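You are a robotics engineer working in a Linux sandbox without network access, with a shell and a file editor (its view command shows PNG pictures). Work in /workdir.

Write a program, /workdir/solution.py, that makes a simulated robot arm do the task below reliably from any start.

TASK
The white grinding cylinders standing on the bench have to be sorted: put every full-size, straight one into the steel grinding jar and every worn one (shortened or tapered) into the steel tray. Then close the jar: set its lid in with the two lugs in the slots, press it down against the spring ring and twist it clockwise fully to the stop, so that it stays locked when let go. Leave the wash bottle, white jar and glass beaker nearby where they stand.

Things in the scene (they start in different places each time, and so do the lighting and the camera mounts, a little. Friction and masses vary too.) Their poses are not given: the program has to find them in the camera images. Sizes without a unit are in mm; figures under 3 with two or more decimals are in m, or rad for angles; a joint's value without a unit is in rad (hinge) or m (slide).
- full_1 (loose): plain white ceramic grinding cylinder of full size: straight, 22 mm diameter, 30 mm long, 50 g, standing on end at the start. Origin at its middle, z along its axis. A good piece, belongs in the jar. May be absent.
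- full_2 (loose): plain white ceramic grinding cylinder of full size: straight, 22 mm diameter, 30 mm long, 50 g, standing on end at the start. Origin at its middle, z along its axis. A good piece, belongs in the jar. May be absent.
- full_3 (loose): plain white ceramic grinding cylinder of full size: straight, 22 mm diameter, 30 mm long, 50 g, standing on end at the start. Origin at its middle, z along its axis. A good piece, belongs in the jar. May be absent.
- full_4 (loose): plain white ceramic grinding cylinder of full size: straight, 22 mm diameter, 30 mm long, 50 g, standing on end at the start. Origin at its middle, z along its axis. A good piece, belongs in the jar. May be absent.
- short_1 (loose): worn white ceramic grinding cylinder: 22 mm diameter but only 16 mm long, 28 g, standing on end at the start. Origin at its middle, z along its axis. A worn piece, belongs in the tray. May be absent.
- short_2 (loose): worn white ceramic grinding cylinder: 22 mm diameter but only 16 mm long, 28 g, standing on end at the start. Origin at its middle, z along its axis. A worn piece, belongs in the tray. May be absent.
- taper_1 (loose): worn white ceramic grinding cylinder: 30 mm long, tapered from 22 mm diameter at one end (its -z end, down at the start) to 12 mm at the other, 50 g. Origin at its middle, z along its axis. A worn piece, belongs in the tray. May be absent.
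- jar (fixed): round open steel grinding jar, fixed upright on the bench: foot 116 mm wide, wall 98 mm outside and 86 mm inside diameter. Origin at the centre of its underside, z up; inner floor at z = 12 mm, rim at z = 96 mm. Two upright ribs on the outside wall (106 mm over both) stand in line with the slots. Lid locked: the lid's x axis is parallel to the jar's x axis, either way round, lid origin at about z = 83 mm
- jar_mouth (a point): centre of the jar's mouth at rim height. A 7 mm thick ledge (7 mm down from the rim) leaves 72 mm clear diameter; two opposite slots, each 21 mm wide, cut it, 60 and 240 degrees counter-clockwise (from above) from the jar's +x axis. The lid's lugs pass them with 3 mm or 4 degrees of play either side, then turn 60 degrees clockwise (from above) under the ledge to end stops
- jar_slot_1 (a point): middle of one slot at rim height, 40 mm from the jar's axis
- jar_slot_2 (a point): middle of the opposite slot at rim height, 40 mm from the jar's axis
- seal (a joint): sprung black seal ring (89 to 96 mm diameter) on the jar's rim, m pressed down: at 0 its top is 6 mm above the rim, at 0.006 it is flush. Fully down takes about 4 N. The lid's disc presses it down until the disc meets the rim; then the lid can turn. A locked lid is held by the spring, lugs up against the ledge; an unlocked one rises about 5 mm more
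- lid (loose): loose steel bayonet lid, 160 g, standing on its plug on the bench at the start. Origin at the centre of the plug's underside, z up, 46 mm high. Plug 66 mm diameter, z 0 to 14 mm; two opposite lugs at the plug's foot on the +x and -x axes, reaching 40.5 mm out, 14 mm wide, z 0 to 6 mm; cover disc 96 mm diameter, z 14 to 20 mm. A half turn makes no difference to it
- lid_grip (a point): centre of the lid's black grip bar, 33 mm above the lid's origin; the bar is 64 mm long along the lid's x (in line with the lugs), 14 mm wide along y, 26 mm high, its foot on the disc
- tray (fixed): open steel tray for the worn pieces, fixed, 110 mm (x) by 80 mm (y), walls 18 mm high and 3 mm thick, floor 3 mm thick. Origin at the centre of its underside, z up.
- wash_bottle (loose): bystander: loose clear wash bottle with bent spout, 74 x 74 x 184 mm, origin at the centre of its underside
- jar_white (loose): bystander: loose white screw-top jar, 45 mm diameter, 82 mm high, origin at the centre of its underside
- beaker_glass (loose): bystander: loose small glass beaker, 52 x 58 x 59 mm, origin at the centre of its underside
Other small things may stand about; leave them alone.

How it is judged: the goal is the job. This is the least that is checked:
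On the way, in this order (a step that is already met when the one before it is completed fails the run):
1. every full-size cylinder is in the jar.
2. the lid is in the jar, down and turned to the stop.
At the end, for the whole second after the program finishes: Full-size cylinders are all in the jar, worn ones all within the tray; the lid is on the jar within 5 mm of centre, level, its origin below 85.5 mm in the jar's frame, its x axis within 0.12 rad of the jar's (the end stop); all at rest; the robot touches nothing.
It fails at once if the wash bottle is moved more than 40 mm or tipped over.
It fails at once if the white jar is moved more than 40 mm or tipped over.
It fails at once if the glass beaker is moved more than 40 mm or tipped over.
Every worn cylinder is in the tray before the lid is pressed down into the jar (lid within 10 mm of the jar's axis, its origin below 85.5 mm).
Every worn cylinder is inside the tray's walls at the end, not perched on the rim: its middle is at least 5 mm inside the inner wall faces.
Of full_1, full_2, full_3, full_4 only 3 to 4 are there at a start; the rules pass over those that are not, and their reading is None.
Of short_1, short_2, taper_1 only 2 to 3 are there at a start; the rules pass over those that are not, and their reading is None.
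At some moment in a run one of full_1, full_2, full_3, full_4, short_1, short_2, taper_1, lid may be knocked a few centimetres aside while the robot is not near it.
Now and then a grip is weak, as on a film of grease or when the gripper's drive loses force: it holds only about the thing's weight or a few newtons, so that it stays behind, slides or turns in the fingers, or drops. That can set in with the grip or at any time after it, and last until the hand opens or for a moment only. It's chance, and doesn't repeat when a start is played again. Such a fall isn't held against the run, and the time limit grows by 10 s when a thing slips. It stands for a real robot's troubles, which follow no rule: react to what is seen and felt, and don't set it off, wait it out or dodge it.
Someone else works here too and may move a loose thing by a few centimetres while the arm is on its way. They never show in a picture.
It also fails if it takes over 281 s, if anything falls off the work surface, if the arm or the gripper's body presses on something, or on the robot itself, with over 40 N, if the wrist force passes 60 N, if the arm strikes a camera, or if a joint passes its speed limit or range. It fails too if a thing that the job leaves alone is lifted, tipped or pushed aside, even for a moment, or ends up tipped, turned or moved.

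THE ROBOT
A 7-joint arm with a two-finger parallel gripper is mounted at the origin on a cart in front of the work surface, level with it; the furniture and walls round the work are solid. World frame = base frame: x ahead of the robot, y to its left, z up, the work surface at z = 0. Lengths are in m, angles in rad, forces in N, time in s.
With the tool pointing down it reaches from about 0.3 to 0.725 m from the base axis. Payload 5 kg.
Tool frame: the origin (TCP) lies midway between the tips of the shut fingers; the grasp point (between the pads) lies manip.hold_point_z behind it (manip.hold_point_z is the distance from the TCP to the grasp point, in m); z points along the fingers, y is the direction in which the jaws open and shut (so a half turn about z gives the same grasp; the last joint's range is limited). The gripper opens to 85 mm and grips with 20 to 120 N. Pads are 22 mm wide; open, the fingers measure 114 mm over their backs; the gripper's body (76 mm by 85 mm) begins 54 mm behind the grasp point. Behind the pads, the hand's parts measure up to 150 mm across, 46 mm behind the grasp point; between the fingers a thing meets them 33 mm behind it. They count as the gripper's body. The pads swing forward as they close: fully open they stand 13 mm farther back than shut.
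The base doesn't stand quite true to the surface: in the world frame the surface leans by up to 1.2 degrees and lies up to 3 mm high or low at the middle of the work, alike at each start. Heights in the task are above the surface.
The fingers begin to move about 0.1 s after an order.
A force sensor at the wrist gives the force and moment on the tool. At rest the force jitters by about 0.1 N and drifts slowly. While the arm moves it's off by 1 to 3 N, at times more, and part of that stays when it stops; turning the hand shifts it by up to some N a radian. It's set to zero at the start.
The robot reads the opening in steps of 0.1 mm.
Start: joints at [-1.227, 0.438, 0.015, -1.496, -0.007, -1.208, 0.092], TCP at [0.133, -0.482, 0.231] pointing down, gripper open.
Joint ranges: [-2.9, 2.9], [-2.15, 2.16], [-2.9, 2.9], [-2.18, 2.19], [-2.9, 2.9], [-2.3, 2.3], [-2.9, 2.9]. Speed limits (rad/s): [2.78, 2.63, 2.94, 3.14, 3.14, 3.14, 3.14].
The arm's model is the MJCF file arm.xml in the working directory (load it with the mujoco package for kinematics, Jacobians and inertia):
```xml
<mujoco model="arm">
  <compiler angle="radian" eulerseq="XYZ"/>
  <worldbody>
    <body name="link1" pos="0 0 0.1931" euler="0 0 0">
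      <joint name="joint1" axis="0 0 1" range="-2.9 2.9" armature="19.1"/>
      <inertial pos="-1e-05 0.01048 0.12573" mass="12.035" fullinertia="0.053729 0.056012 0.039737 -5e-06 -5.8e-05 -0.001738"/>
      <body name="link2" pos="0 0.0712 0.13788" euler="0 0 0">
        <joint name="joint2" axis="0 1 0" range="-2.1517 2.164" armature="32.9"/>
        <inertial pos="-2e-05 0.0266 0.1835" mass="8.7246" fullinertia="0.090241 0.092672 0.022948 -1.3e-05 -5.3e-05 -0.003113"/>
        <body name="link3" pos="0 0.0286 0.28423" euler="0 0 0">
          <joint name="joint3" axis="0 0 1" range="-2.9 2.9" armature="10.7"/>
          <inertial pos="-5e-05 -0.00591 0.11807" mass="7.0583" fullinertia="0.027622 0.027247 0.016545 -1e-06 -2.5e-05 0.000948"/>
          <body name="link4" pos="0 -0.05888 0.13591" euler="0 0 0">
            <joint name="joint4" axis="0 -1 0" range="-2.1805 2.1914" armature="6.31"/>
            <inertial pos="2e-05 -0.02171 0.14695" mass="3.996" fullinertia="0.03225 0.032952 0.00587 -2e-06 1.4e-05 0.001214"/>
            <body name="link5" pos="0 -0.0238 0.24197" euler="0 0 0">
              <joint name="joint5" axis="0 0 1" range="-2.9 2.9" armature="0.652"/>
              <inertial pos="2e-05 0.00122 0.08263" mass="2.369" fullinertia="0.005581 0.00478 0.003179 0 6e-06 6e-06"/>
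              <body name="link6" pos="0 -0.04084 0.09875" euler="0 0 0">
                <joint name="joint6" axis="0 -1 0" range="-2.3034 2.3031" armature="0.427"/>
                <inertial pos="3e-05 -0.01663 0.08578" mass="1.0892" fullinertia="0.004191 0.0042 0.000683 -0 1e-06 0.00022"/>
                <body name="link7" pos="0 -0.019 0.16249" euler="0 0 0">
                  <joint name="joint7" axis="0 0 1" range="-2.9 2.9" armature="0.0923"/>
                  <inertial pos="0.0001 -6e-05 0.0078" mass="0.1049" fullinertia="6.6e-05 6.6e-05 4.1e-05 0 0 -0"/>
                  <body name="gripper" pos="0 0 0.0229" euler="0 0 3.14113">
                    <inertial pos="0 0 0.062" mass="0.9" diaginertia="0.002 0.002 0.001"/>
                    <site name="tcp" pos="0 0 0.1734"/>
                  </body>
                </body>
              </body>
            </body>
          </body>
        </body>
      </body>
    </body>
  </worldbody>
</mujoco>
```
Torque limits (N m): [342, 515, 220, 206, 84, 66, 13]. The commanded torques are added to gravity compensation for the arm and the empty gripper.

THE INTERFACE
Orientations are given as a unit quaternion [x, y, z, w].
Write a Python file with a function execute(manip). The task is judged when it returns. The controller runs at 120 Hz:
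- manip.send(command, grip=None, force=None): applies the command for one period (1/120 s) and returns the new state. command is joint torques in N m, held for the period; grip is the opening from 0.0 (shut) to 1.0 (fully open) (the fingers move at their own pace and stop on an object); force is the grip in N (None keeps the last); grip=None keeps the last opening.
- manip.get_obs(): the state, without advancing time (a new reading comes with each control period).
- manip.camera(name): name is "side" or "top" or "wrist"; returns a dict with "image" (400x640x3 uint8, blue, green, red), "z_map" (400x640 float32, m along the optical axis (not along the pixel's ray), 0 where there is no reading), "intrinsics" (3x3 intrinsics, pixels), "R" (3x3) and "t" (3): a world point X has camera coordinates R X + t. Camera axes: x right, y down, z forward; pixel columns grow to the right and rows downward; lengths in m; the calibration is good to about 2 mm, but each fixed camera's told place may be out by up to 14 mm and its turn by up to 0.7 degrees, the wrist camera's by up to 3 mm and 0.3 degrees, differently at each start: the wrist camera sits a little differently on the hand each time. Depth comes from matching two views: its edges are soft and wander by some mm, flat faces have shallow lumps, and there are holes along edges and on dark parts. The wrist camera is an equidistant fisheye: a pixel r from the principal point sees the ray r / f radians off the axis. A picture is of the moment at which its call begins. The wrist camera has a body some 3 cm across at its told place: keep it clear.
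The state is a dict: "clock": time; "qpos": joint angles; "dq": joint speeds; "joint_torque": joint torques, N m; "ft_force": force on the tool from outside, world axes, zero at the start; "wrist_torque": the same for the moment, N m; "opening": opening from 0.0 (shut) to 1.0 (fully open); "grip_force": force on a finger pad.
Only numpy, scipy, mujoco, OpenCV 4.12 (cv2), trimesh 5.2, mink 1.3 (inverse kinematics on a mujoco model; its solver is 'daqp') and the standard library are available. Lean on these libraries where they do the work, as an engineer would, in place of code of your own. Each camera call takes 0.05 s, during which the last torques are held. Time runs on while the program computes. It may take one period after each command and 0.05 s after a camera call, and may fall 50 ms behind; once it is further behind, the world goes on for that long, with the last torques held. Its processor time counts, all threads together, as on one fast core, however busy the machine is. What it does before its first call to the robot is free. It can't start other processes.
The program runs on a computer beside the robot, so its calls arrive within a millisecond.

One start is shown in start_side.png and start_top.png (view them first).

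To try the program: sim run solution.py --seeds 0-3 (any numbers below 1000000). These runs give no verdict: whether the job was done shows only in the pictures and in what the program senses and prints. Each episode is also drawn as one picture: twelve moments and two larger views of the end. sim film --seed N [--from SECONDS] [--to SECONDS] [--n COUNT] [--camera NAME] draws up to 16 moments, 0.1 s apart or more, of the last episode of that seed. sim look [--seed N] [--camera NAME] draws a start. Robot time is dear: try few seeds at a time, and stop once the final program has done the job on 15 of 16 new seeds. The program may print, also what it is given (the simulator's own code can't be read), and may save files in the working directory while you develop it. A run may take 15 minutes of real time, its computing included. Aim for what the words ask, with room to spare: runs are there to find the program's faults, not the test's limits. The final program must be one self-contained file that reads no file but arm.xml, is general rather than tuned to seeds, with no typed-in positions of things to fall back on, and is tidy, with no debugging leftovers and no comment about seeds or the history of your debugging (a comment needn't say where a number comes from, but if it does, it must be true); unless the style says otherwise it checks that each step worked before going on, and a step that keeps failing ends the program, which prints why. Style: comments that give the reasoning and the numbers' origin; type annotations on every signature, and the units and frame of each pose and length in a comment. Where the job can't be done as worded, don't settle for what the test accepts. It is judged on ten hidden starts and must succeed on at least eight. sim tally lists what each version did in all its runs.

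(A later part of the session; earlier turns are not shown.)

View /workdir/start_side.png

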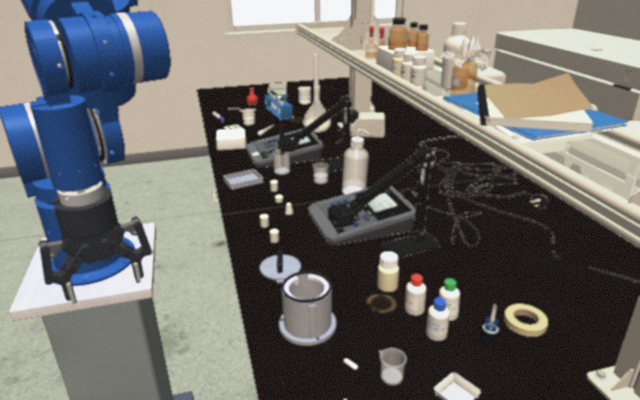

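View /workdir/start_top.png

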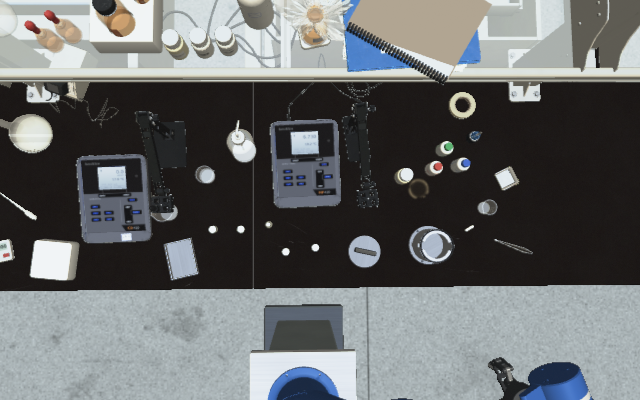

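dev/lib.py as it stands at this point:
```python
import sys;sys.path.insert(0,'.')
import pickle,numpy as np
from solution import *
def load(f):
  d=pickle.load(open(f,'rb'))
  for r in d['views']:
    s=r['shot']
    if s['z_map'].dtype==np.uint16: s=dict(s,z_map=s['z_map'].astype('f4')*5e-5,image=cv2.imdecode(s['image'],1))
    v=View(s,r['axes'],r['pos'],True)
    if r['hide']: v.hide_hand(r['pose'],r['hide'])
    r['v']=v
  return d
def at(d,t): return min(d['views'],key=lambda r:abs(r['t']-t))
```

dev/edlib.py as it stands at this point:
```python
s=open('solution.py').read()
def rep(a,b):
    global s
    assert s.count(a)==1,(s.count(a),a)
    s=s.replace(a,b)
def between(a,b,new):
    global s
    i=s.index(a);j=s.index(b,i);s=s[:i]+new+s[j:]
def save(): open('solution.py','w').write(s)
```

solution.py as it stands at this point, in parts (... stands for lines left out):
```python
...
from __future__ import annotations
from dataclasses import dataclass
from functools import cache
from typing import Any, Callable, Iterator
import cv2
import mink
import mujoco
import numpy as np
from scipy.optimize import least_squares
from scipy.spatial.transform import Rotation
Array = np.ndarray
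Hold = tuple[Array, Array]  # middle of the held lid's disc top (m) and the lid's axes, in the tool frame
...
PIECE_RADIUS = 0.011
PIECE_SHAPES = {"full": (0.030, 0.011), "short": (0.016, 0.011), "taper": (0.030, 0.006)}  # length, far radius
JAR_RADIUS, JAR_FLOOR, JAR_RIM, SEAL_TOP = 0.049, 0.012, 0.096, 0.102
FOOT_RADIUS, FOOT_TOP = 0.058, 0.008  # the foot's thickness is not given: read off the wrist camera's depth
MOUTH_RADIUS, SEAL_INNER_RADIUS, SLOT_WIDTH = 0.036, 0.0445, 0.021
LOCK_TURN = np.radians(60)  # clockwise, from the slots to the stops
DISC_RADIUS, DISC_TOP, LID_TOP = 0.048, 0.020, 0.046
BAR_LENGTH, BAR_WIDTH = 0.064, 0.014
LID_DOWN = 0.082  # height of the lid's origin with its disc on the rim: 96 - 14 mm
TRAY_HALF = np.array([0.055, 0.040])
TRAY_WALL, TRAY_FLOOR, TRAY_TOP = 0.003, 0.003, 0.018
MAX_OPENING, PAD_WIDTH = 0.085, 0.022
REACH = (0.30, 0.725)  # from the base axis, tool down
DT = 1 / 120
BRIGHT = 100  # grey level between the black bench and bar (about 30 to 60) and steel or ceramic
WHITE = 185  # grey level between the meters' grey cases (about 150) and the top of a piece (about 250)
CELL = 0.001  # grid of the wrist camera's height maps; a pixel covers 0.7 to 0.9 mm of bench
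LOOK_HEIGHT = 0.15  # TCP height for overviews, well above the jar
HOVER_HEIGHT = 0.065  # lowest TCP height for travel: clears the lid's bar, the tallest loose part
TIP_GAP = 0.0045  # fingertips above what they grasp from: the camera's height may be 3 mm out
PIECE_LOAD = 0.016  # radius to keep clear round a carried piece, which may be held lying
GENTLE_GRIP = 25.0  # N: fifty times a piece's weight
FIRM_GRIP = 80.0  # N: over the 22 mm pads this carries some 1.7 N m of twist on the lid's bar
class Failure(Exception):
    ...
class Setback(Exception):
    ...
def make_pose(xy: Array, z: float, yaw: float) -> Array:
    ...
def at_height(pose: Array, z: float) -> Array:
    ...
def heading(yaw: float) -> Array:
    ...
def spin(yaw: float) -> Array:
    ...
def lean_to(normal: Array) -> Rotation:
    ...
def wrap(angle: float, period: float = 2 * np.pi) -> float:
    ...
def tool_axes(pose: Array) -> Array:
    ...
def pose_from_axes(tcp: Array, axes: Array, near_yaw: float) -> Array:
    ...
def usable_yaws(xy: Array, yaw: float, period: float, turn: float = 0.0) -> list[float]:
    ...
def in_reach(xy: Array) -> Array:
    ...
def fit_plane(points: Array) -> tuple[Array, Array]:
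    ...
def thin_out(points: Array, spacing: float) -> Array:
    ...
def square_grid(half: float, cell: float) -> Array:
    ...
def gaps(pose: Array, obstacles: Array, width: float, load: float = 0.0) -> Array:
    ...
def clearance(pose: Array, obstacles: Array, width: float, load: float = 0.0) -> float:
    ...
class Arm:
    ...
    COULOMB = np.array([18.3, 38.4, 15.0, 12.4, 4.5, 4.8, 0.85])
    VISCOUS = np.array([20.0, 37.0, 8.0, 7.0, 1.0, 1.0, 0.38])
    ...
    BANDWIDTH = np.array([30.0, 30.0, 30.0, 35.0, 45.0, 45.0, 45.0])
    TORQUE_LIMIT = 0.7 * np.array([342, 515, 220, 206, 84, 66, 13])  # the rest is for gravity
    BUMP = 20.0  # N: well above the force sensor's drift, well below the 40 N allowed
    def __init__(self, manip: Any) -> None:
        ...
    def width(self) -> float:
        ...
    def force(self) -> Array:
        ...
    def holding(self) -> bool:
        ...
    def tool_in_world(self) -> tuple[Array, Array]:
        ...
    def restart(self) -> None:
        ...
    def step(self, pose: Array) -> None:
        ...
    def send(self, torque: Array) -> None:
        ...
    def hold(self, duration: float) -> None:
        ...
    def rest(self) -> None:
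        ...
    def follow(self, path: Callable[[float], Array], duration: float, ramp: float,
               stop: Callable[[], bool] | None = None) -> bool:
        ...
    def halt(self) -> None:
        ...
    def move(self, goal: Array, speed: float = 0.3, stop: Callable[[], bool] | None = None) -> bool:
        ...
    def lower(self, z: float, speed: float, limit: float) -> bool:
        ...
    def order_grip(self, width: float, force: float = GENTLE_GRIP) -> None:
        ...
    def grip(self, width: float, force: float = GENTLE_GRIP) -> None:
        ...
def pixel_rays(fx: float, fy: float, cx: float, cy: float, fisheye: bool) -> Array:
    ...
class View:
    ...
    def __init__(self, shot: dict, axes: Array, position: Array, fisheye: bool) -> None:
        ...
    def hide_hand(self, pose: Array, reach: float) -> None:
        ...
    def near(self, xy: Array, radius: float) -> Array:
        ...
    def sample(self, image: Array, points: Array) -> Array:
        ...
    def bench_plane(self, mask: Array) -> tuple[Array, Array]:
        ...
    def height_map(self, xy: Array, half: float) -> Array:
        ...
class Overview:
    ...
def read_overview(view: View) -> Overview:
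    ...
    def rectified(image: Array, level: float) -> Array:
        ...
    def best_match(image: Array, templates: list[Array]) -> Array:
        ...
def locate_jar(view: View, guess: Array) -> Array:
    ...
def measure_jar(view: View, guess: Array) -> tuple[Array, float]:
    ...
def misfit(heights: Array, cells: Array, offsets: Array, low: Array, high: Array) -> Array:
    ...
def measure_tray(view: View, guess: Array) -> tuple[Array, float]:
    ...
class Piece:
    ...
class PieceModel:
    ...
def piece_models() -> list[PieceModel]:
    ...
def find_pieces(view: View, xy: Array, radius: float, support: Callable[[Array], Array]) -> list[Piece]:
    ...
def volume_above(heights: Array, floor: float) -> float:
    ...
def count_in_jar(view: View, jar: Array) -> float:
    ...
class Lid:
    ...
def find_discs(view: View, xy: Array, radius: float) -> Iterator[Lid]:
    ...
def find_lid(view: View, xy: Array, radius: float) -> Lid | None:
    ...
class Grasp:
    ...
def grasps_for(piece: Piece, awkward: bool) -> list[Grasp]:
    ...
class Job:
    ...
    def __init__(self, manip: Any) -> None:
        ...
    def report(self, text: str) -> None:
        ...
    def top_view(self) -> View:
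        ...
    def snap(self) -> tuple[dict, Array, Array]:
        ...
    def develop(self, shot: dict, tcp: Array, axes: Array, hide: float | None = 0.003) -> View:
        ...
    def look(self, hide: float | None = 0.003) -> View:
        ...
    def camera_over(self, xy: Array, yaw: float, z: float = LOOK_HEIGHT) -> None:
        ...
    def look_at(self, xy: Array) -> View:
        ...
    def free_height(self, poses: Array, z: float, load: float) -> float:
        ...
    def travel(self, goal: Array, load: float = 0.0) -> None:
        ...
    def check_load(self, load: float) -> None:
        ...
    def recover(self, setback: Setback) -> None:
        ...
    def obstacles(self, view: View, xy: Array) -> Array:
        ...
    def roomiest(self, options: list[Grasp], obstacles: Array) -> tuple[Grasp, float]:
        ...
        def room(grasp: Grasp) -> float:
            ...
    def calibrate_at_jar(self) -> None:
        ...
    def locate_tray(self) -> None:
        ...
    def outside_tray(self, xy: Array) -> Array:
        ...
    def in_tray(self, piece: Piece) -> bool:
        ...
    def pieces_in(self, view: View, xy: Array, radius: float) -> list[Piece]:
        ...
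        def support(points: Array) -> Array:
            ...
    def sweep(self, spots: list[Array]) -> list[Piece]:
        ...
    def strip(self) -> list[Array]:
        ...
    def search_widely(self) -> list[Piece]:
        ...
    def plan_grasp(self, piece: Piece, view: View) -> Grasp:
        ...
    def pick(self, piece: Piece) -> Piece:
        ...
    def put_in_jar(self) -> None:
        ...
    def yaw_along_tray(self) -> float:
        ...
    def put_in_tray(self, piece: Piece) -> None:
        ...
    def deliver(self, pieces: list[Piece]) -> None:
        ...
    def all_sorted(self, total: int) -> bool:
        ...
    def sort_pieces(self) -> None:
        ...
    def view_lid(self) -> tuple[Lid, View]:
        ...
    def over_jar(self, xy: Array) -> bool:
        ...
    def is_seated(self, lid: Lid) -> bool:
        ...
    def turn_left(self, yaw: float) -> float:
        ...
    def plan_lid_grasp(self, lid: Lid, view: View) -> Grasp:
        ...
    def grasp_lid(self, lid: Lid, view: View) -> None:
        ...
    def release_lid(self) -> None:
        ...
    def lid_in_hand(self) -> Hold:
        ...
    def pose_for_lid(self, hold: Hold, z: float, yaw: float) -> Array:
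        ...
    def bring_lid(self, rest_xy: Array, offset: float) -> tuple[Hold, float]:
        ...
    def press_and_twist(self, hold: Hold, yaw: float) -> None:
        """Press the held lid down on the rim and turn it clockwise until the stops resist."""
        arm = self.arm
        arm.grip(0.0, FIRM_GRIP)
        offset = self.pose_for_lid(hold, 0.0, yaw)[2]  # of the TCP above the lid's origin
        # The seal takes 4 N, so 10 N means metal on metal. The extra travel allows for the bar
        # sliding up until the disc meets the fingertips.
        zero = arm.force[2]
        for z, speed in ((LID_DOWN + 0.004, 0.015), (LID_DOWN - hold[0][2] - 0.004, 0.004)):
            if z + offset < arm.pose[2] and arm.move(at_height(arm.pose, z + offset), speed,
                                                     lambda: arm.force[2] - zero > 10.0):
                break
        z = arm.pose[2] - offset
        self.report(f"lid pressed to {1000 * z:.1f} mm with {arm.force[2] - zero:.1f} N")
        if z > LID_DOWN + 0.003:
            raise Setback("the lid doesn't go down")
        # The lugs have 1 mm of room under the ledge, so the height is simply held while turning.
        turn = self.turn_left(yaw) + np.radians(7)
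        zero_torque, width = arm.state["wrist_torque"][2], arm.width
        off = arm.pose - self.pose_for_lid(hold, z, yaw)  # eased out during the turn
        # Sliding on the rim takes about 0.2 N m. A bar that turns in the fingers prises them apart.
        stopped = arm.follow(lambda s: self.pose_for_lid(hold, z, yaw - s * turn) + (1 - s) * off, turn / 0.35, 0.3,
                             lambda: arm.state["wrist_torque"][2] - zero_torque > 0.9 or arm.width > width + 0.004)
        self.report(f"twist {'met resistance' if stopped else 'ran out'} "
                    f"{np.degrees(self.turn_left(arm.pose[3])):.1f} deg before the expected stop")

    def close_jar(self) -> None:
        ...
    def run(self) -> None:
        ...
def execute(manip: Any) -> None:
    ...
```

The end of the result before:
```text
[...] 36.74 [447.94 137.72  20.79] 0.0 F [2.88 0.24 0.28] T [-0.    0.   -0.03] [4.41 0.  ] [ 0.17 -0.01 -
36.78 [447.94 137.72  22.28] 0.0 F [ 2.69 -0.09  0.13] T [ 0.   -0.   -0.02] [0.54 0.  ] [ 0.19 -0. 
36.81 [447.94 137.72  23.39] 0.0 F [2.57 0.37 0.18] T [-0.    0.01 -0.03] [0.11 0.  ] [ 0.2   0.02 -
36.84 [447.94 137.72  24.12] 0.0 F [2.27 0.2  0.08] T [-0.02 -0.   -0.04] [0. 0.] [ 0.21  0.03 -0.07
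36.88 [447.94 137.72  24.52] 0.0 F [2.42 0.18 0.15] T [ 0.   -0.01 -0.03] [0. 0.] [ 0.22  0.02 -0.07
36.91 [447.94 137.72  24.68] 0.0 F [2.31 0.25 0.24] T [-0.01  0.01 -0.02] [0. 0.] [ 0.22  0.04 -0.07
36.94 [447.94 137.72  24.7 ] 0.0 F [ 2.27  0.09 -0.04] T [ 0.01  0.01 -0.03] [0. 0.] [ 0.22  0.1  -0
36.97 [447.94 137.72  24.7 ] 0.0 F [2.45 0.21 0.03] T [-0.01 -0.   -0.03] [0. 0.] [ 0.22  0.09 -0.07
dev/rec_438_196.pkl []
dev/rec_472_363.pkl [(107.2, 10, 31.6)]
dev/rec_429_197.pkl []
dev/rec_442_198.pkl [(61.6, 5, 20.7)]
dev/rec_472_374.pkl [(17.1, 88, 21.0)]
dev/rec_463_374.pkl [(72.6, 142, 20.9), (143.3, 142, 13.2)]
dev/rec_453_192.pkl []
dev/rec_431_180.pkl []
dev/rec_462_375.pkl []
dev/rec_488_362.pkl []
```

```bash
cd /workdir; python - <<'E'
import sys,glob;sys.path.insert(0,'dev')
from lib import *
ims=[]
for fn in sorted(glob.glob('dev/rec_4*')):
    d=load(fn)
    R=[r for r in d['views'][6:] if abs(r['pose'][2]-.15)<.002 and np.linalg.norm(r['pos'][:2]-d['jar'])<.005]
    if R:
        v=R[0]['v'];m=v.near(d['jar'],.03);print(fn,np.percentile(v.points[m,2],99.5).round(3));ims.append(v.grey[:200,220:420])
cv2.imwrite('m.png',np.vstack([np.hstack(ims[:5]),np.hstack(ims[-5:])]))
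E
sed -n 1,345p solution.py
```

View /workdir/m.png

```text
dev/rec_429_197.pkl 0.042
dev/rec_431_180.pkl 0.034
dev/rec_438_196.pkl 0.043
dev/rec_442_198.pkl 0.042
dev/rec_453_192.pkl 0.042
dev/rec_462_375.pkl 0.043
dev/rec_463_374.pkl 0.034
dev/rec_472_363.pkl 0.042
dev/rec_472_374.pkl 0.034
dev/rec_488_362.pkl 0.057
"""Sort the grinding cylinders into the jar and the tray, then lock the jar's bayonet lid.

The top camera only says roughly where to look. Everything that is touched is measured with
the wrist camera just beforehand, and every approach stops on the wrist force.

Units are m, rad, N and s. Unless a comment says otherwise, points and poses are in the *bench
frame*: the world frame tilted and shifted so that z = 0 is the measured work surface. A *pose*
of the tool is [x, y, z, yaw, tilt_x, tilt_y]: the TCP, the heading of the tool's x axis (not
wrapped, so that it also tells where the last joint is) and a rotation vector that leans the
tool away from straight down.
"""
from __future__ import annotations

from dataclasses import dataclass
from functools import cache
from typing import Any, Callable, Iterator

import cv2
import mink
import mujoco
import numpy as np
from scipy.optimize import least_squares
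from scipy.spatial.transform import Rotation

Array = np.ndarray
Hold = tuple[Array, Array]  # middle of the held lid's disc top (m) and the lid's axes, in the tool frame

# Sizes from the task description (m); heights are above each thing's underside.
PIECE_RADIUS = 0.011
PIECE_SHAPES = {"full": (0.030, 0.011), "short": (0.016, 0.011), "taper": (0.030, 0.006)}  # length, far radius
JAR_RADIUS, JAR_FLOOR, JAR_RIM, SEAL_TOP = 0.049, 0.012, 0.096, 0.102
FOOT_RADIUS, FOOT_TOP = 0.058, 0.008  # the foot's thickness is not given: read off the wrist camera's depth
MOUTH_RADIUS, SEAL_INNER_RADIUS, SLOT_WIDTH = 0.036, 0.0445, 0.021
LOCK_TURN = np.radians(60)  # clockwise, from the slots to the stops
DISC_RADIUS, DISC_TOP, LID_TOP = 0.048, 0.020, 0.046
BAR_LENGTH, BAR_WIDTH = 0.064, 0.014
LID_DOWN = 0.082  # height of the lid's origin with its disc on the rim: 96 - 14 mm
TRAY_HALF = np.array([0.055, 0.040])
TRAY_WALL, TRAY_FLOOR, TRAY_TOP = 0.003, 0.003, 0.018
MAX_OPENING, PAD_WIDTH = 0.085, 0.022
REACH = (0.30, 0.725)  # from the base axis, tool down
DT = 1 / 120

BRIGHT = 100  # grey level between the black bench and bar (about 30 to 60) and steel or ceramic
WHITE = 185  # grey level between the meters' grey cases (about 150) and the top of a piece (about 250)
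CELL = 0.001  # grid of the wrist camera's height maps; a pixel covers 0.7 to 0.9 mm of bench
LOOK_HEIGHT = 0.15  # TCP height for overviews, well above the jar
HOVER_HEIGHT = 0.065  # lowest TCP height for travel: clears the lid's bar, the tallest loose part
TIP_GAP = 0.0045  # fingertips above what they grasp from: the camera's height may be 3 mm out
PIECE_LOAD = 0.016  # radius to keep clear round a carried piece, which may be held lying
GENTLE_GRIP = 25.0  # N: fifty times a piece's weight
FIRM_GRIP = 80.0  # N: over the 22 mm pads this carries some 1.7 N m of twist on the lid's bar


class Failure(Exception):
    """A step keeps failing, so the program ends."""


class Setback(Exception):
    """One attempt went wrong; look again and retry."""


# ---------------------------------------------------------------------------------- geometry

def make_pose(xy: Array, z: float, yaw: float) -> Array:
    """Pose of the tool pointing straight down."""
    return np.array([xy[0], xy[1], z, yaw, 0.0, 0.0])


def at_height(pose: Array, z: float) -> Array:
    """The same pose with the TCP at height z."""
    return np.r_[pose[:2], z, pose[3:]]


def heading(yaw: float) -> Array:
    """Horizontal unit vector (x, y)."""
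    return np.array([np.cos(yaw), np.sin(yaw)])


def spin(yaw: float) -> Array:
    """Rotation matrix about z."""
    return Rotation.from_rotvec([0.0, 0.0, yaw]).as_matrix()


def lean_to(normal: Array) -> Rotation:
    """Smallest rotation that takes z to the normal."""
    return Rotation.align_vectors([normal], [[0.0, 0.0, 1.0]])[0]


def wrap(angle: float, period: float = 2 * np.pi) -> float:
    """The angle brought within half a period of zero."""
    return (angle + period / 2) % period - period / 2


def tool_axes(pose: Array) -> Array:
    """The tool's axes as columns."""
    return Rotation.from_rotvec([pose[4], pose[5], 0.0]).as_matrix() @ spin(pose[3]) * [1, -1, -1]


def pose_from_axes(tcp: Array, axes: Array, near_yaw: float) -> Array:
    """Inverse of tool_axes, with the yaw taken within half a turn of near_yaw."""
    lean = lean_to(-axes[:, 2])
    x_axis = lean.inv().apply(axes[:, 0])
    yaw = near_yaw + wrap(np.arctan2(x_axis[1], x_axis[0]) - near_yaw)
    return np.r_[tcp, yaw, lean.as_rotvec()[:2]]


def usable_yaws(xy: Array, yaw: float, period: float, turn: float = 0.0) -> list[float]:
    """Those of yaw + k * period that the last joint reaches at xy, with a clockwise turn to spare."""
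    # The last joint (range +-2.9) is at zero when the yaw is about the bearing of the TCP, plus
    # 0.1 for the arm's sideways offset.
    middle, span = np.arctan2(xy[1], xy[0]) + 0.1, 2.75
    yaws = yaw + period * np.arange(np.ceil((middle - span + turn - yaw) / period),
                                    np.floor((middle + span - yaw) / period) + 1)
    return [float(y) for y in yaws]


def in_reach(xy: Array) -> Array:
    """Whether the tool can point down at each (x, y)."""
    radius = np.linalg.norm(xy, axis=-1)
    return (radius > REACH[0]) & (radius < REACH[1])


def fit_plane(points: Array) -> tuple[Array, Array]:
    """A point on, and the upward normal of, the plane through most of the points."""
    points = points[::max(1, len(points) // 5000)]
    kept = points
    for _ in range(4):
        middle = kept.mean(axis=0)
        normal = np.linalg.eigh(np.cov(kept.T))[1][:, 0]
        distance = np.abs((points - middle) @ normal)
        kept = points[distance <= 3.5 * np.median(distance)]  # about 2.4 sigma
    return middle, normal * np.sign(normal[2])


def thin_out(points: Array, spacing: float) -> Array:
    """One point for each cube of that size."""
    cubes = np.floor(points / spacing).astype(np.int64) @ np.array([1 << 40, 1 << 20, 1])
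    return points[np.unique(cubes, return_index=True)[1]]


def square_grid(half: float, cell: float) -> Array:
    """(n, n, 2) offsets from the middle of a square; the first index runs along x."""
    steps = np.arange(-round(half / cell), round(half / cell) + 1) * cell
    return np.stack(np.meshgrid(steps, steps, indexing="ij"), axis=-1)


def gaps(pose: Array, obstacles: Array, width: float, load: float = 0.0) -> Array:
    """Distance from each obstacle point to the hand, open by width, holding a load of that radius."""
    local = (obstacles - pose[:3]) @ tool_axes(pose)
    x, y, behind = local[:, 0], local[:, 1], -local[:, 2]
    side, half = np.abs(y), width / 2
    # Boxes in the tool frame that run on up the arm: (x from, x to, y measure, y from, y to, start
    # behind the TCP). They follow the gripper's data, its pictures and the camera's told place.
    boxes = [(-0.011, 0.011, side, half, half + 0.008, 0.0),  # pads
             (-0.011, 0.011, side, half, half + 0.0145, 0.016),  # their backs
             (-0.018, 0.018, side, 0.0, half + 0.030, 0.036),  # finger joints
             (-0.020, 0.020, side, 0.0, 0.075, 0.052),  # linkage
             (-0.040, 0.040, side, 0.0, 0.043, 0.072),  # body
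             (0.040, 0.096, y, -0.035, 0.0, 0.126),  # camera
             (-0.065, 0.065, side, 0.0, 0.065, 0.170)]  # wrist
    if load:
        boxes.append((-load, load, side, 0.0, load, -0.025))  # a load that has slid hangs this low
    squared = [(x - np.clip(x, x0, x1)) ** 2 + (across - np.clip(across, y0, y1)) ** 2
               + np.maximum(start - behind, 0.0) ** 2 for x0, x1, across, y0, y1, start in boxes]
    return np.sqrt(np.min(squared, axis=0))


def clearance(pose: Array, obstacles: Array, width: float, load: float = 0.0) -> float:
    """The least of the gaps."""
    return float(gaps(pose, obstacles, width, load).min(initial=np.inf))


# --------------------------------------------------------------------------------------- arm

class Arm:
    """Stiff tracking of tool poses: mink for the joint angles, computed torque to follow them."""

    # Joint friction (N m, N m s/rad), from torques logged in free motion; the viscous parts of
    # joints 3 and 5, which hardly move, are guessed from their neighbours.
    COULOMB = np.array([18.3, 38.4, 15.0, 12.4, 4.5, 4.8, 0.85])
    VISCOUS = np.array([20.0, 37.0, 8.0, 7.0, 1.0, 1.0, 0.38])
    # Loop bandwidth (rad/s), higher in the light wrist, where friction would cost millimetres.
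    BANDWIDTH = np.array([30.0, 30.0, 30.0, 35.0, 45.0, 45.0, 45.0])
    TORQUE_LIMIT = 0.7 * np.array([342, 515, 220, 206, 84, 66, 13])  # the rest is for gravity
    BUMP = 20.0  # N: well above the force sensor's drift, well below the 40 N allowed

    def __init__(self, manip: Any) -> None:
        self.manip = manip
        self.model = mujoco.MjModel.from_xml_path("arm.xml")
        self.model.opt.gravity[:] = 0.0  # the robot compensates gravity itself
        self.data = mujoco.MjData(self.model)
        self.reference = mink.Configuration(self.model)
        self.tool_task = mink.FrameTask("tcp", "site", position_cost=1.0, orientation_cost=0.5)
        # The spare freedom keeps the elbow upright (joint 3 at zero).
        self.elbow_task = mink.PostureTask(self.model, cost=0.05 * np.eye(7)[2], gain=0.02)
        self.elbow_task.set_target(np.zeros(7))
        self.limits = [mink.ConfigurationLimit(self.model)]
        self.bench_axes, self.bench_origin = np.eye(3), np.zeros(3)  # bench frame in the world frame
        self.opening, self.grip_force = 1.0, GENTLE_GRIP
        self.state = manip.get_obs()
        self.restart()

    @property
    def width(self) -> float:
        """Gap between the pads (m)."""
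        return self.state["opening"] * MAX_OPENING

    @property
    def force(self) -> Array:
        """Force on the tool (N); the bench frame's lean of about a degree doesn't matter here."""
        return self.state["ft_force"]

    @property
    def holding(self) -> bool:
        """Whether closed fingers have something between them; the thinnest thing, the bar, reads 12 mm."""
        return self.width > 0.008

    def tool_in_world(self) -> tuple[Array, Array]:
        """Measured TCP and tool axes in the world frame."""
        self.data.qpos[:] = self.state["qpos"]
        mujoco.mj_kinematics(self.model, self.data)
        return self.data.site("tcp").xpos.copy(), self.data.site("tcp").xmat.reshape(3, 3).copy()

    def restart(self) -> None:
        """Make the place where the arm is its target."""
        tcp, axes = self.tool_in_world()
        joints = self.state["qpos"]
        self.pose = pose_from_axes((tcp - self.bench_origin) @ self.bench_axes, self.bench_axes.T @ axes,
                                   joints[0] - joints[6])
        self.reference.update(joints)
        self.speed, self.integral = np.zeros(7), np.zeros(7)

    def step(self, pose: Array) -> None:
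        """One control period towards the pose."""
        before = self.reference.q
        self.tool_task.set_target(mink.SE3.from_rotation_and_translation(
            mink.SO3.from_matrix(self.bench_axes @ tool_axes(pose)),
            self.bench_origin + self.bench_axes @ pose[:3]))
        speed = mink.solve_ik(self.reference, [self.tool_task, self.elbow_task], DT, "daqp",
                              damping=1e-6, limits=self.limits)
        speed /= max(1.0, np.abs(speed).max() / 2.2)  # the lowest joint speed limit is 2.63 rad/s
        self.reference.integrate_inplace(speed, DT)

        error, w = before - self.state["qpos"], self.BANDWIDTH
        self.integral = np.clip(self.integral + 6.0 * error * DT, -0.003, 0.003)
        self.data.qpos[:], self.data.qvel[:] = self.state["qpos"], self.state["dq"]
        self.data.qacc[:] = (np.clip((speed - self.speed) / DT, -10.0, 10.0) + w * w * (error + self.integral)
                             + 1.6 * w * ((speed + self.speed) / 2 - self.state["dq"]))
        mujoco.mj_inverse(self.model, self.data)
        # A little less than the measured friction, so that it is never overcompensated.
        friction = 0.9 * (self.COULOMB * np.tanh(speed / 0.004) + self.VISCOUS * speed)
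        self.pose, self.speed = pose, speed
        self.send(np.clip(self.data.qfrc_inverse + friction, -self.TORQUE_LIMIT, self.TORQUE_LIMIT))

    def send(self, torque: Array) -> None:
        """Apply joint torques (N m) and the current gripper order for one period."""
        self.state = self.manip.send(torque, self.opening, self.grip_force)

    def hold(self, duration: float) -> None:
        """Stay at the target."""
        for _ in range(round(duration / DT)):
            self.step(self.pose)

    def rest(self) -> None:
        """Leave the arm to its joint friction, which holds it still while the program computes."""
        self.integral[:] = 0.0
        self.send(np.zeros(7))

    def follow(self, path: Callable[[float], Array], duration: float, ramp: float,
               stop: Callable[[], bool] | None = None) -> bool:
        """Follow path(0..1), taking duration plus one smooth speed ramp. True if stop() cut it short."""
        total = max(duration, ramp) + ramp
        times = np.arange(DT / 2, total, DT)
        rate = np.sin(np.pi / 2 * np.clip(np.minimum(times, total - times) / ramp, 0.0, 1.0)) ** 2
        start_force = self.force
        for fraction in np.cumsum(rate) / rate.sum():
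            self.step(path(fraction))
            stopped = stop is not None and stop()
            if stopped or np.linalg.norm(self.force) > max(self.BUMP, np.linalg.norm(start_force) + 12.0):
                self.halt()
                if not stopped:
                    raise Setback("the hand met something unexpected")
                return True
        self.hold(0.08)
        self.rest()
        return False

    def halt(self) -> None:
        """Stop where the arm is now."""
        self.restart()
        self.hold(0.15)
        self.restart()
        self.rest()

    def move(self, goal: Array, speed: float = 0.3, stop: Callable[[], bool] | None = None) -> bool:
        """Move straight to a pose at speed (m/s) or less. True if stop() cut it short."""
        start, change = self.pose, goal - self.pose
        if np.abs(change).max() < 2e-4:
            return False
        duration = max(np.linalg.norm(change[:3]) / speed, abs(change[3]) / 1.6, np.linalg.norm(change[4:]) / 0.5)
        return self.follow(lambda s: start + s * change, duration, 0.3, stop)

    def lower(self, z: float, speed: float, limit: float) -> bool:
        """Go straight down to height z. True if an upward force over limit (N) stopped it sooner."""
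        zero = self.force[2]  # the sensor drifts, so only changes count
        return self.move(at_height(self.pose, z), speed, lambda: self.force[2] - zero > limit)

    def order_grip(self, width: float, force: float = GENTLE_GRIP) -> None:
        """Start the fingers towards a gap (m) with a force (N)."""
        self.opening, self.grip_force = width / MAX_OPENING, force

    def grip(self, width: float, force: float = GENTLE_GRIP) -> None:
        """Move the fingers and wait until they have stopped."""
        self.order_grip(width, force)
        zero = self.force[2]
        widths = []
        for tick in range(round(2.0 / DT)):
            # Closing pads swing forward and press the thing on its support, so the hand gives way upwards.
            rise = np.clip(0.002 * (self.force[2] - zero - 3.0), 0.0, 0.015) * DT
            self.step(at_height(self.pose, self.pose[2] + rise))
            widths.append(self.width)
            if tick * DT > 0.35 and abs(widths[-1] - widths[-15]) < 0.00025:  # they start after 0.1 s
                break
        self.rest()


# -------------------------------------------------------------------------------- perception

@cache
def pixel_rays(fx: float, fy: float, cx: float, cy: float, fisheye: bool) -> Array:
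    """(400, 640, 3) ray of each pixel in the camera frame, scaled to unit depth."""
    rows, columns = np.mgrid[:400, :640]
    x, y = (columns - cx) / fx, (rows - cy) / fy
    angle = np.hypot(x, y) + 1e-9
    scale = np.tan(angle) / angle if fisheye else 1.0
    return np.dstack([x * scale, y * scale, np.ones_like(x)]).astype(np.float32)


class View:
    """A picture with a point in the bench frame for each pixel."""

    def __init__(self, shot: dict, axes: Array, position: Array, fisheye: bool) -> None:
        """axes (as columns) and position are the camera's."""
        self.axes, self.position, self.fisheye = axes, position, fisheye
```

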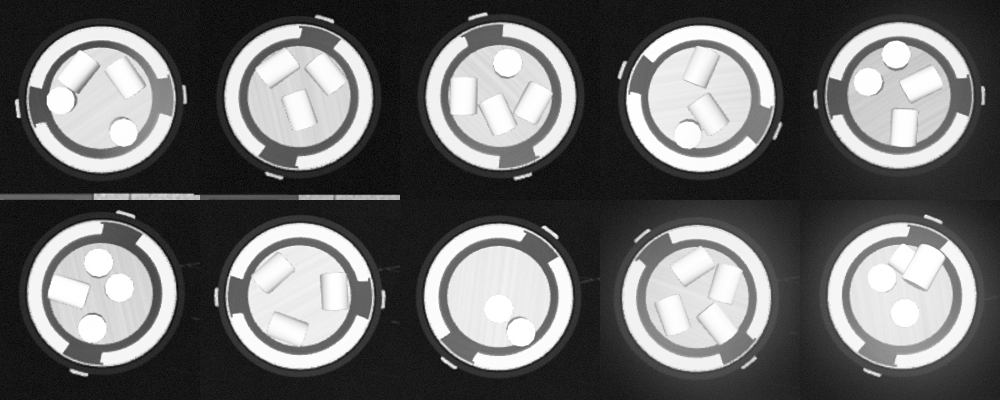

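```bash
cd /workdir; cat > dev/ed12.py <<'E'
from edlib import *
rep('''Everything that is touched is measured with
the wrist camera just beforehand, and every approach stops on the wrist force.''','''The wrist camera measures the jar and the tray
once, and each loose thing just before it is grasped; every move is guarded by the wrist force.''')
rep("clears the lid's bar, the tallest loose part","clears the pieces and the lid's bar")
rep('''duration: float, ramp: float,
               stop: Callable[[], bool] | None = None) -> bool:''','''duration: float, stop: Callable[[], bool] | None = None) -> bool:''')
rep("total = max(duration, ramp) + ramp","total = max(duration, self.RAMP) + self.RAMP")
rep("total - times) / ramp,","total - times) / self.RAMP,")
rep("duration, 0.3, stop)","duration, stop)")
rep("turn / 0.35, 0.3,","turn / 0.35,")
rep('''    BUMP = 20.0''','''    RAMP = 0.3  # s to get up to speed
    BUMP = 20.0''')
rep('''bar reads 12 mm''' if False else "the bar, reads 12 mm","the bar, reads 12 mm")
save()
E
python dev/ed12.py; awk 'length>120' solution.py; python -c "import solution"; time sim run solution.py --seeds 100-107
```

```text
seed 100: ran (111.79 s, 0.87 s of it while the program computed)
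  peaks (forces smoothed over 0.04 s; joint_speed as a share of its limit): {'wrist_N': 10.72, 'joint_speed': 0.58}; upsets: ['lid knocked at 8.1 s']
  printed:
       6.0 s  jar at [ 0.4492 -0.1901], slots at 76.9 deg
       9.1 s  tray at [0.419 0.375], heading 4 deg
      11.2 s  found: taper, short, short, full, full, full
      15.6 s  holding a full piece from [0.461 0.229], 21.0 mm wide
      28.0 s  holding a short piece from [0.531 0.262], 20.3 mm wide
      38.8 s  holding a taper piece from [0.533 0.171], 17.2 mm wide
      51.2 s  holding a full piece from [0.465 0.139], 21.0 mm wide
      62.0 s  holding a short piece from [0.522 0.103], 20.3 mm wide
      75.1 s  holding a full piece from [ 0.458 -0.028], 21.0 mm wide
      90.9 s  3 pieces in the tray; 3 let go in the jar, 3.4 there by volume
     102.9 s  lid pressed to 81.8 mm with 11.6 N
     106.3 s  twist met resistance -2.0 deg before the expected stop
     110.4 s  lid seen at 82.9 mm, -0.6 deg before the stop
     110.4 s  done: pieces sorted, lid locked
seed 101: ran (126.65 s, 1.02 s of it while the program computed)
  peaks (forces smoothed over 0.04 s; joint_speed as a share of its limit): {'wrist_N': 10.88, 'joint_speed': 0.57}; upsets: ['full_3 knocked at 30.4 s']
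  printed:
       5.7 s  jar at [ 0.4718 -0.3619], slots at -88.2 deg
       9.2 s  tray at [0.42  0.369], heading -2 deg
      11.3 s  found: full, full, short, taper, full
      16.5 s  holding a full piece from [0.462 0.229], 21.0 mm wide
      30.2 s  holding a full piece from [0.538 0.264], 21.0 mm wide
      43.9 s  holding a short piece from [0.536 0.094], 20.3 mm wide
      44.6 s  setback: it slipped out of the fingers
      50.1 s  holding a full piece from [0.414 0.041], 21.0 mm wide
      62.2 s  holding a taper piece from [ 0.446 -0.022], 16.9 mm wide
      83.8 s  holding a short piece from [0.537 0.094], 20.3 mm wide
     105.9 s  2 pieces in the tray; 3 let go in the jar, 3.4 there by volume
     118.0 s  lid pressed to 81.5 mm with 11.8 N
     121.3 s  twist met resistance -1.3 deg before the expected stop
     125.3 s  lid seen at 82.7 mm, 0.4 deg before the stop
     125.3 s  done: pieces sorted, lid locked
seed 102: ran (125.57 s, 0.61 s of it while the program computed)
  peaks (forces smoothed over 0.04 s; joint_speed as a share of its limit): {'wrist_N': 21.26, 'joint_speed': 0.56}; upsets: ['full_1 was moved 26 mm at 6.9 s', 'short_1 knocked at 10.8 s']
  printed:
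       5.8 s  jar at [ 0.4257 -0.1903], slots at -12.7 deg
       8.2 s  tray at [0.421 0.348], heading 9 deg
      10.2 s  found: taper, short, full, full, full, full, short
      15.4 s  holding a full piece from [0.432 0.225], 21.1 mm wide
      27.8 s  holding a short piece from [0.526 0.252], 20.5 mm wide
      39.3 s  holding a full piece from [0.527 0.171], 21.1 mm wide
      50.4 s  holding a taper piece from [0.448 0.142], 18.7 mm wide
      62.3 s  holding a full piece from [0.529 0.1  ], 21.1 mm wide
      73.9 s  holding a full piece from [0.447 0.056], 21.1 mm wide
      86.0 s  holding a short piece from [0.487 0.007], 20.5 mm wide
     105.9 s  3 pieces in the tray; 4 let go in the jar, 4.4 there by volume
     117.7 s  lid pressed to 82.5 mm with 14.3 N
     121.1 s  twist met resistance -1.3 deg before the expected stop
     124.2 s  lid seen at 83.3 mm, 0.4 deg before the stop
     124.2 s  done: pieces sorted, lid locked
seed 103: ran (146.3 s, 1.02 s of it while the program computed)
  peaks (forces smoothed over 0.04 s; joint_speed as a share of its limit): {'wrist_N': 16.72, 'joint_speed': 0.56}; upsets: ['full_1 was moved 18 mm at 6.7 s', 'short_2 knocked at 23.4 s']
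  printed:
       5.8 s  jar at [ 0.4943 -0.3824], slots at 7.2 deg
       8.7 s  tray at [0.43 0.36], heading 178 deg
      10.8 s  found: short, short, full, taper, full, full, full
      15.2 s  holding a full piece from [0.454 0.218], 21.0 mm wide
      29.0 s  holding a full piece from [0.534 0.255], 21.0 mm wide
      42.9 s  holding a short piece from [0.529 0.182], 20.3 mm wide
      55.1 s  holding a full piece from [0.447 0.147], 21.0 mm wide
      68.4 s  holding a short piece from [0.533 0.063], 20.3 mm wide
      80.7 s  holding a taper piece from [0.447 0.064], 17.3 mm wide
      82.1 s  setback: it slipped out of the fingers
      86.1 s  holding a full piece from [ 0.464 -0.051], 21.0 mm wide
     104.2 s  holding a taper piece from [0.447 0.065], 17.3 mm wide
     126.3 s  3 pieces in the tray; 4 let go in the jar, 4.4 there by volume
     138.7 s  lid pressed to 81.6 mm with 12.9 N
     142.0 s  twist met resistance -1.2 deg before the expected stop
     144.9 s  lid seen at 82.7 mm, 0.1 deg before the stop
     144.9 s  done: pieces sorted, lid locked
seed 104: ran (102.29 s, 0.42 s of it while the program computed)
  peaks (forces smoothed over 0.04 s; joint_speed as a share of its limit): {'wrist_N': 18.96, 'joint_speed': 0.61}; upsets: ['full_2 knocked at 29.1 s']
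  printed:
       5.7 s  jar at [ 0.4494 -0.1877], slots at -73.7 deg
       8.7 s  tray at [0.447 0.347], heading 10 deg
      10.8 s  found: short, full, full, full, short
      15.4 s  holding a full piece from [0.537 0.251], 21.0 mm wide
      27.8 s  holding a short piece from [0.525 0.183], 20.3 mm wide
      40.0 s  holding a full piece from [0.537 0.107], 21.0 mm wide
      51.2 s  holding a full piece from [0.451 0.061], 21.0 mm wide
      61.8 s  holding a short piece from [ 0.461 -0.036], 20.3 mm wide
      81.9 s  2 pieces in the tray; 3 let go in the jar, 3.2 there by volume
      93.8 s  lid pressed to 82.1 mm with 10.0 N
      97.1 s  twist met resistance -1.4 deg before the expected stop
     100.9 s  lid seen at 83.0 mm, -0.2 deg before the stop
     100.9 s  done: pieces sorted, lid locked
seed 105: ran (134.93 s, 0.34 s of it while the program computed)
  peaks (forces smoothed over 0.04 s; joint_speed as a share of its limit): {'wrist_N': 20.21, 'joint_speed': 0.56}; upsets: ['full_1 was moved 29 mm at 7.3 s', 'full_4 knocked at 36.0 s']
  printed:
       5.6 s  jar at [ 0.4423 -0.1802], slots at 61.9 deg
       8.7 s  tray at [0.423 0.362], heading 170 deg
      11.6 s  found: short, full, full, full, full, taper
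      16.1 s  holding a full piece from [0.45  0.229], 21.0 mm wide
      28.4 s  holding a full piece from [0.533 0.254], 21.0 mm wide
      40.6 s  holding a full piece from [0.48  0.165], 21.0 mm wide
      52.4 s  holding a short piece from [0.532 0.096], 20.3 mm wide
      65.3 s  holding a full piece from [0.456 0.056], 21.0 mm wide
      75.8 s  holding a taper piece from [ 0.451 -0.034], 17.1 mm wide
      77.1 s  setback: it slipped out of the fingers
      87.9 s  holding a taper piece from [ 0.45  -0.033], 17.1 mm wide
     108.3 s  2 pieces in the tray; 4 let go in the jar, 4.2 there by volume
     120.3 s  lid pressed to 81.7 mm with 9.5 N
     123.2 s  setback: the hand met something unexpected
     124.7 s  lid seen at 82.8 mm, 32.5 deg before the stop
     128.9 s  lid pressed to 82.2 mm with 12.4 N
     130.9 s  twist met resistance -1.7 deg before the expected stop
     133.6 s  lid seen at 82.8 mm, -0.2 deg before the stop
     133.6 s  done: pieces sorted, lid locked
seed 106: ran (160.67 s, 0.97 s of it while the program computed)
  peaks (forces smoothed over 0.04 s; joint_speed as a share of its limit): {'wrist_N': 25.93, 'joint_speed': 0.55}; upsets: ['full_3 knocked at 45.9 s']
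  printed:
       5.5 s  jar at [ 0.4986 -0.3815], slots at 46.6 deg
       9.1 s  tray at [0.413 0.364], heading 17 deg
      12.0 s  found: short, full, short, taper, full, full, full
      16.6 s  holding a short piece from [0.446 0.229], 20.2 mm wide
      28.3 s  holding a full piece from [0.526 0.268], 21.0 mm wide
      42.3 s  holding a full piece from [0.528 0.189], 21.0 mm wide
      55.6 s  holding a taper piece from [0.451 0.138], 16.8 mm wide
      57.0 s  setback: it slipped out of the fingers
      60.2 s  holding a short piece from [0.523 0.097], 20.2 mm wide
      73.0 s  holding a full piece from [0.454 0.056], 21.0 mm wide
      86.2 s  holding a full piece from [ 0.514 -0.01 ], 21.0 mm wide
     104.3 s  holding a taper piece from [0.451 0.139], 16.8 mm wide
     105.3 s  setback: the hand met something unexpected
     119.1 s  holding a taper piece from [0.451 0.14 ], 16.8 mm wide
     140.9 s  3 pieces in the tray; 4 let go in the jar, 4.4 there by volume
     153.3 s  lid pressed to 81.6 mm with 11.9 N
     156.7 s  twist met resistance -1.5 deg before the expected stop
     159.3 s  lid seen at 82.8 mm, 0.2 deg before the stop
     159.3 s  done: pieces sorted, lid locked
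seed 107: ran (115.97 s, 0.37 s of it while the program computed)
  peaks (forces smoothed over 0.04 s; joint_speed as a share of its limit): {'wrist_N': 19.01, 'joint_speed': 0.56}; upsets: ['full_4 knocked at 51.3 s']
  printed:
       5.5 s  jar at [ 0.4427 -0.1931], slots at -37.2 deg
       7.8 s  tray at [0.447 0.352], heading 165 deg
       9.9 s  found: taper, short, full, full, full, short
      14.4 s  holding a full piece from [0.53  0.253], 21.0 mm wide
      26.7 s  holding a taper piece from [0.521 0.177], 17.6 mm wide
      39.0 s  holding a full piece from [0.465 0.14 ], 21.0 mm wide
      50.5 s  holding a short piece from [0.532 0.092], 20.4 mm wide
      64.2 s  holding a full piece from [0.453 0.048], 21.0 mm wide
      75.5 s  holding a short piece from [ 0.447 -0.026], 20.4 mm wide
      95.8 s  3 pieces in the tray; 3 let go in the jar, 3.1 there by volume
     107.8 s  lid pressed to 81.8 mm with 10.6 N
     111.2 s  twist met resistance -1.4 deg before the expected stop
     114.6 s  lid seen at 82.9 mm, -0.2 deg before the stop
     114.6 s  done: pieces sorted, lid locked
seed 100 drawn, picture: /workdir/pics/film_32_100.png
seed 101 drawn, picture: /workdir/pics/film_32_101.png
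seed 102 drawn, picture: /workdir/pics/film_32_102.png
seed 103 drawn, picture: /workdir/pics/film_32_103.png
seed 104 drawn, picture: /workdir/pics/film_32_104.png
seed 105 drawn, picture: /workdir/pics/film_32_105.png
seed 106 drawn, picture: /workdir/pics/film_32_106.png
seed 107 drawn, picture: /workdir/pics/film_32_107.png
8 run

real	6m9.766s
user	0m0.021s
sys	0m0.007s
```

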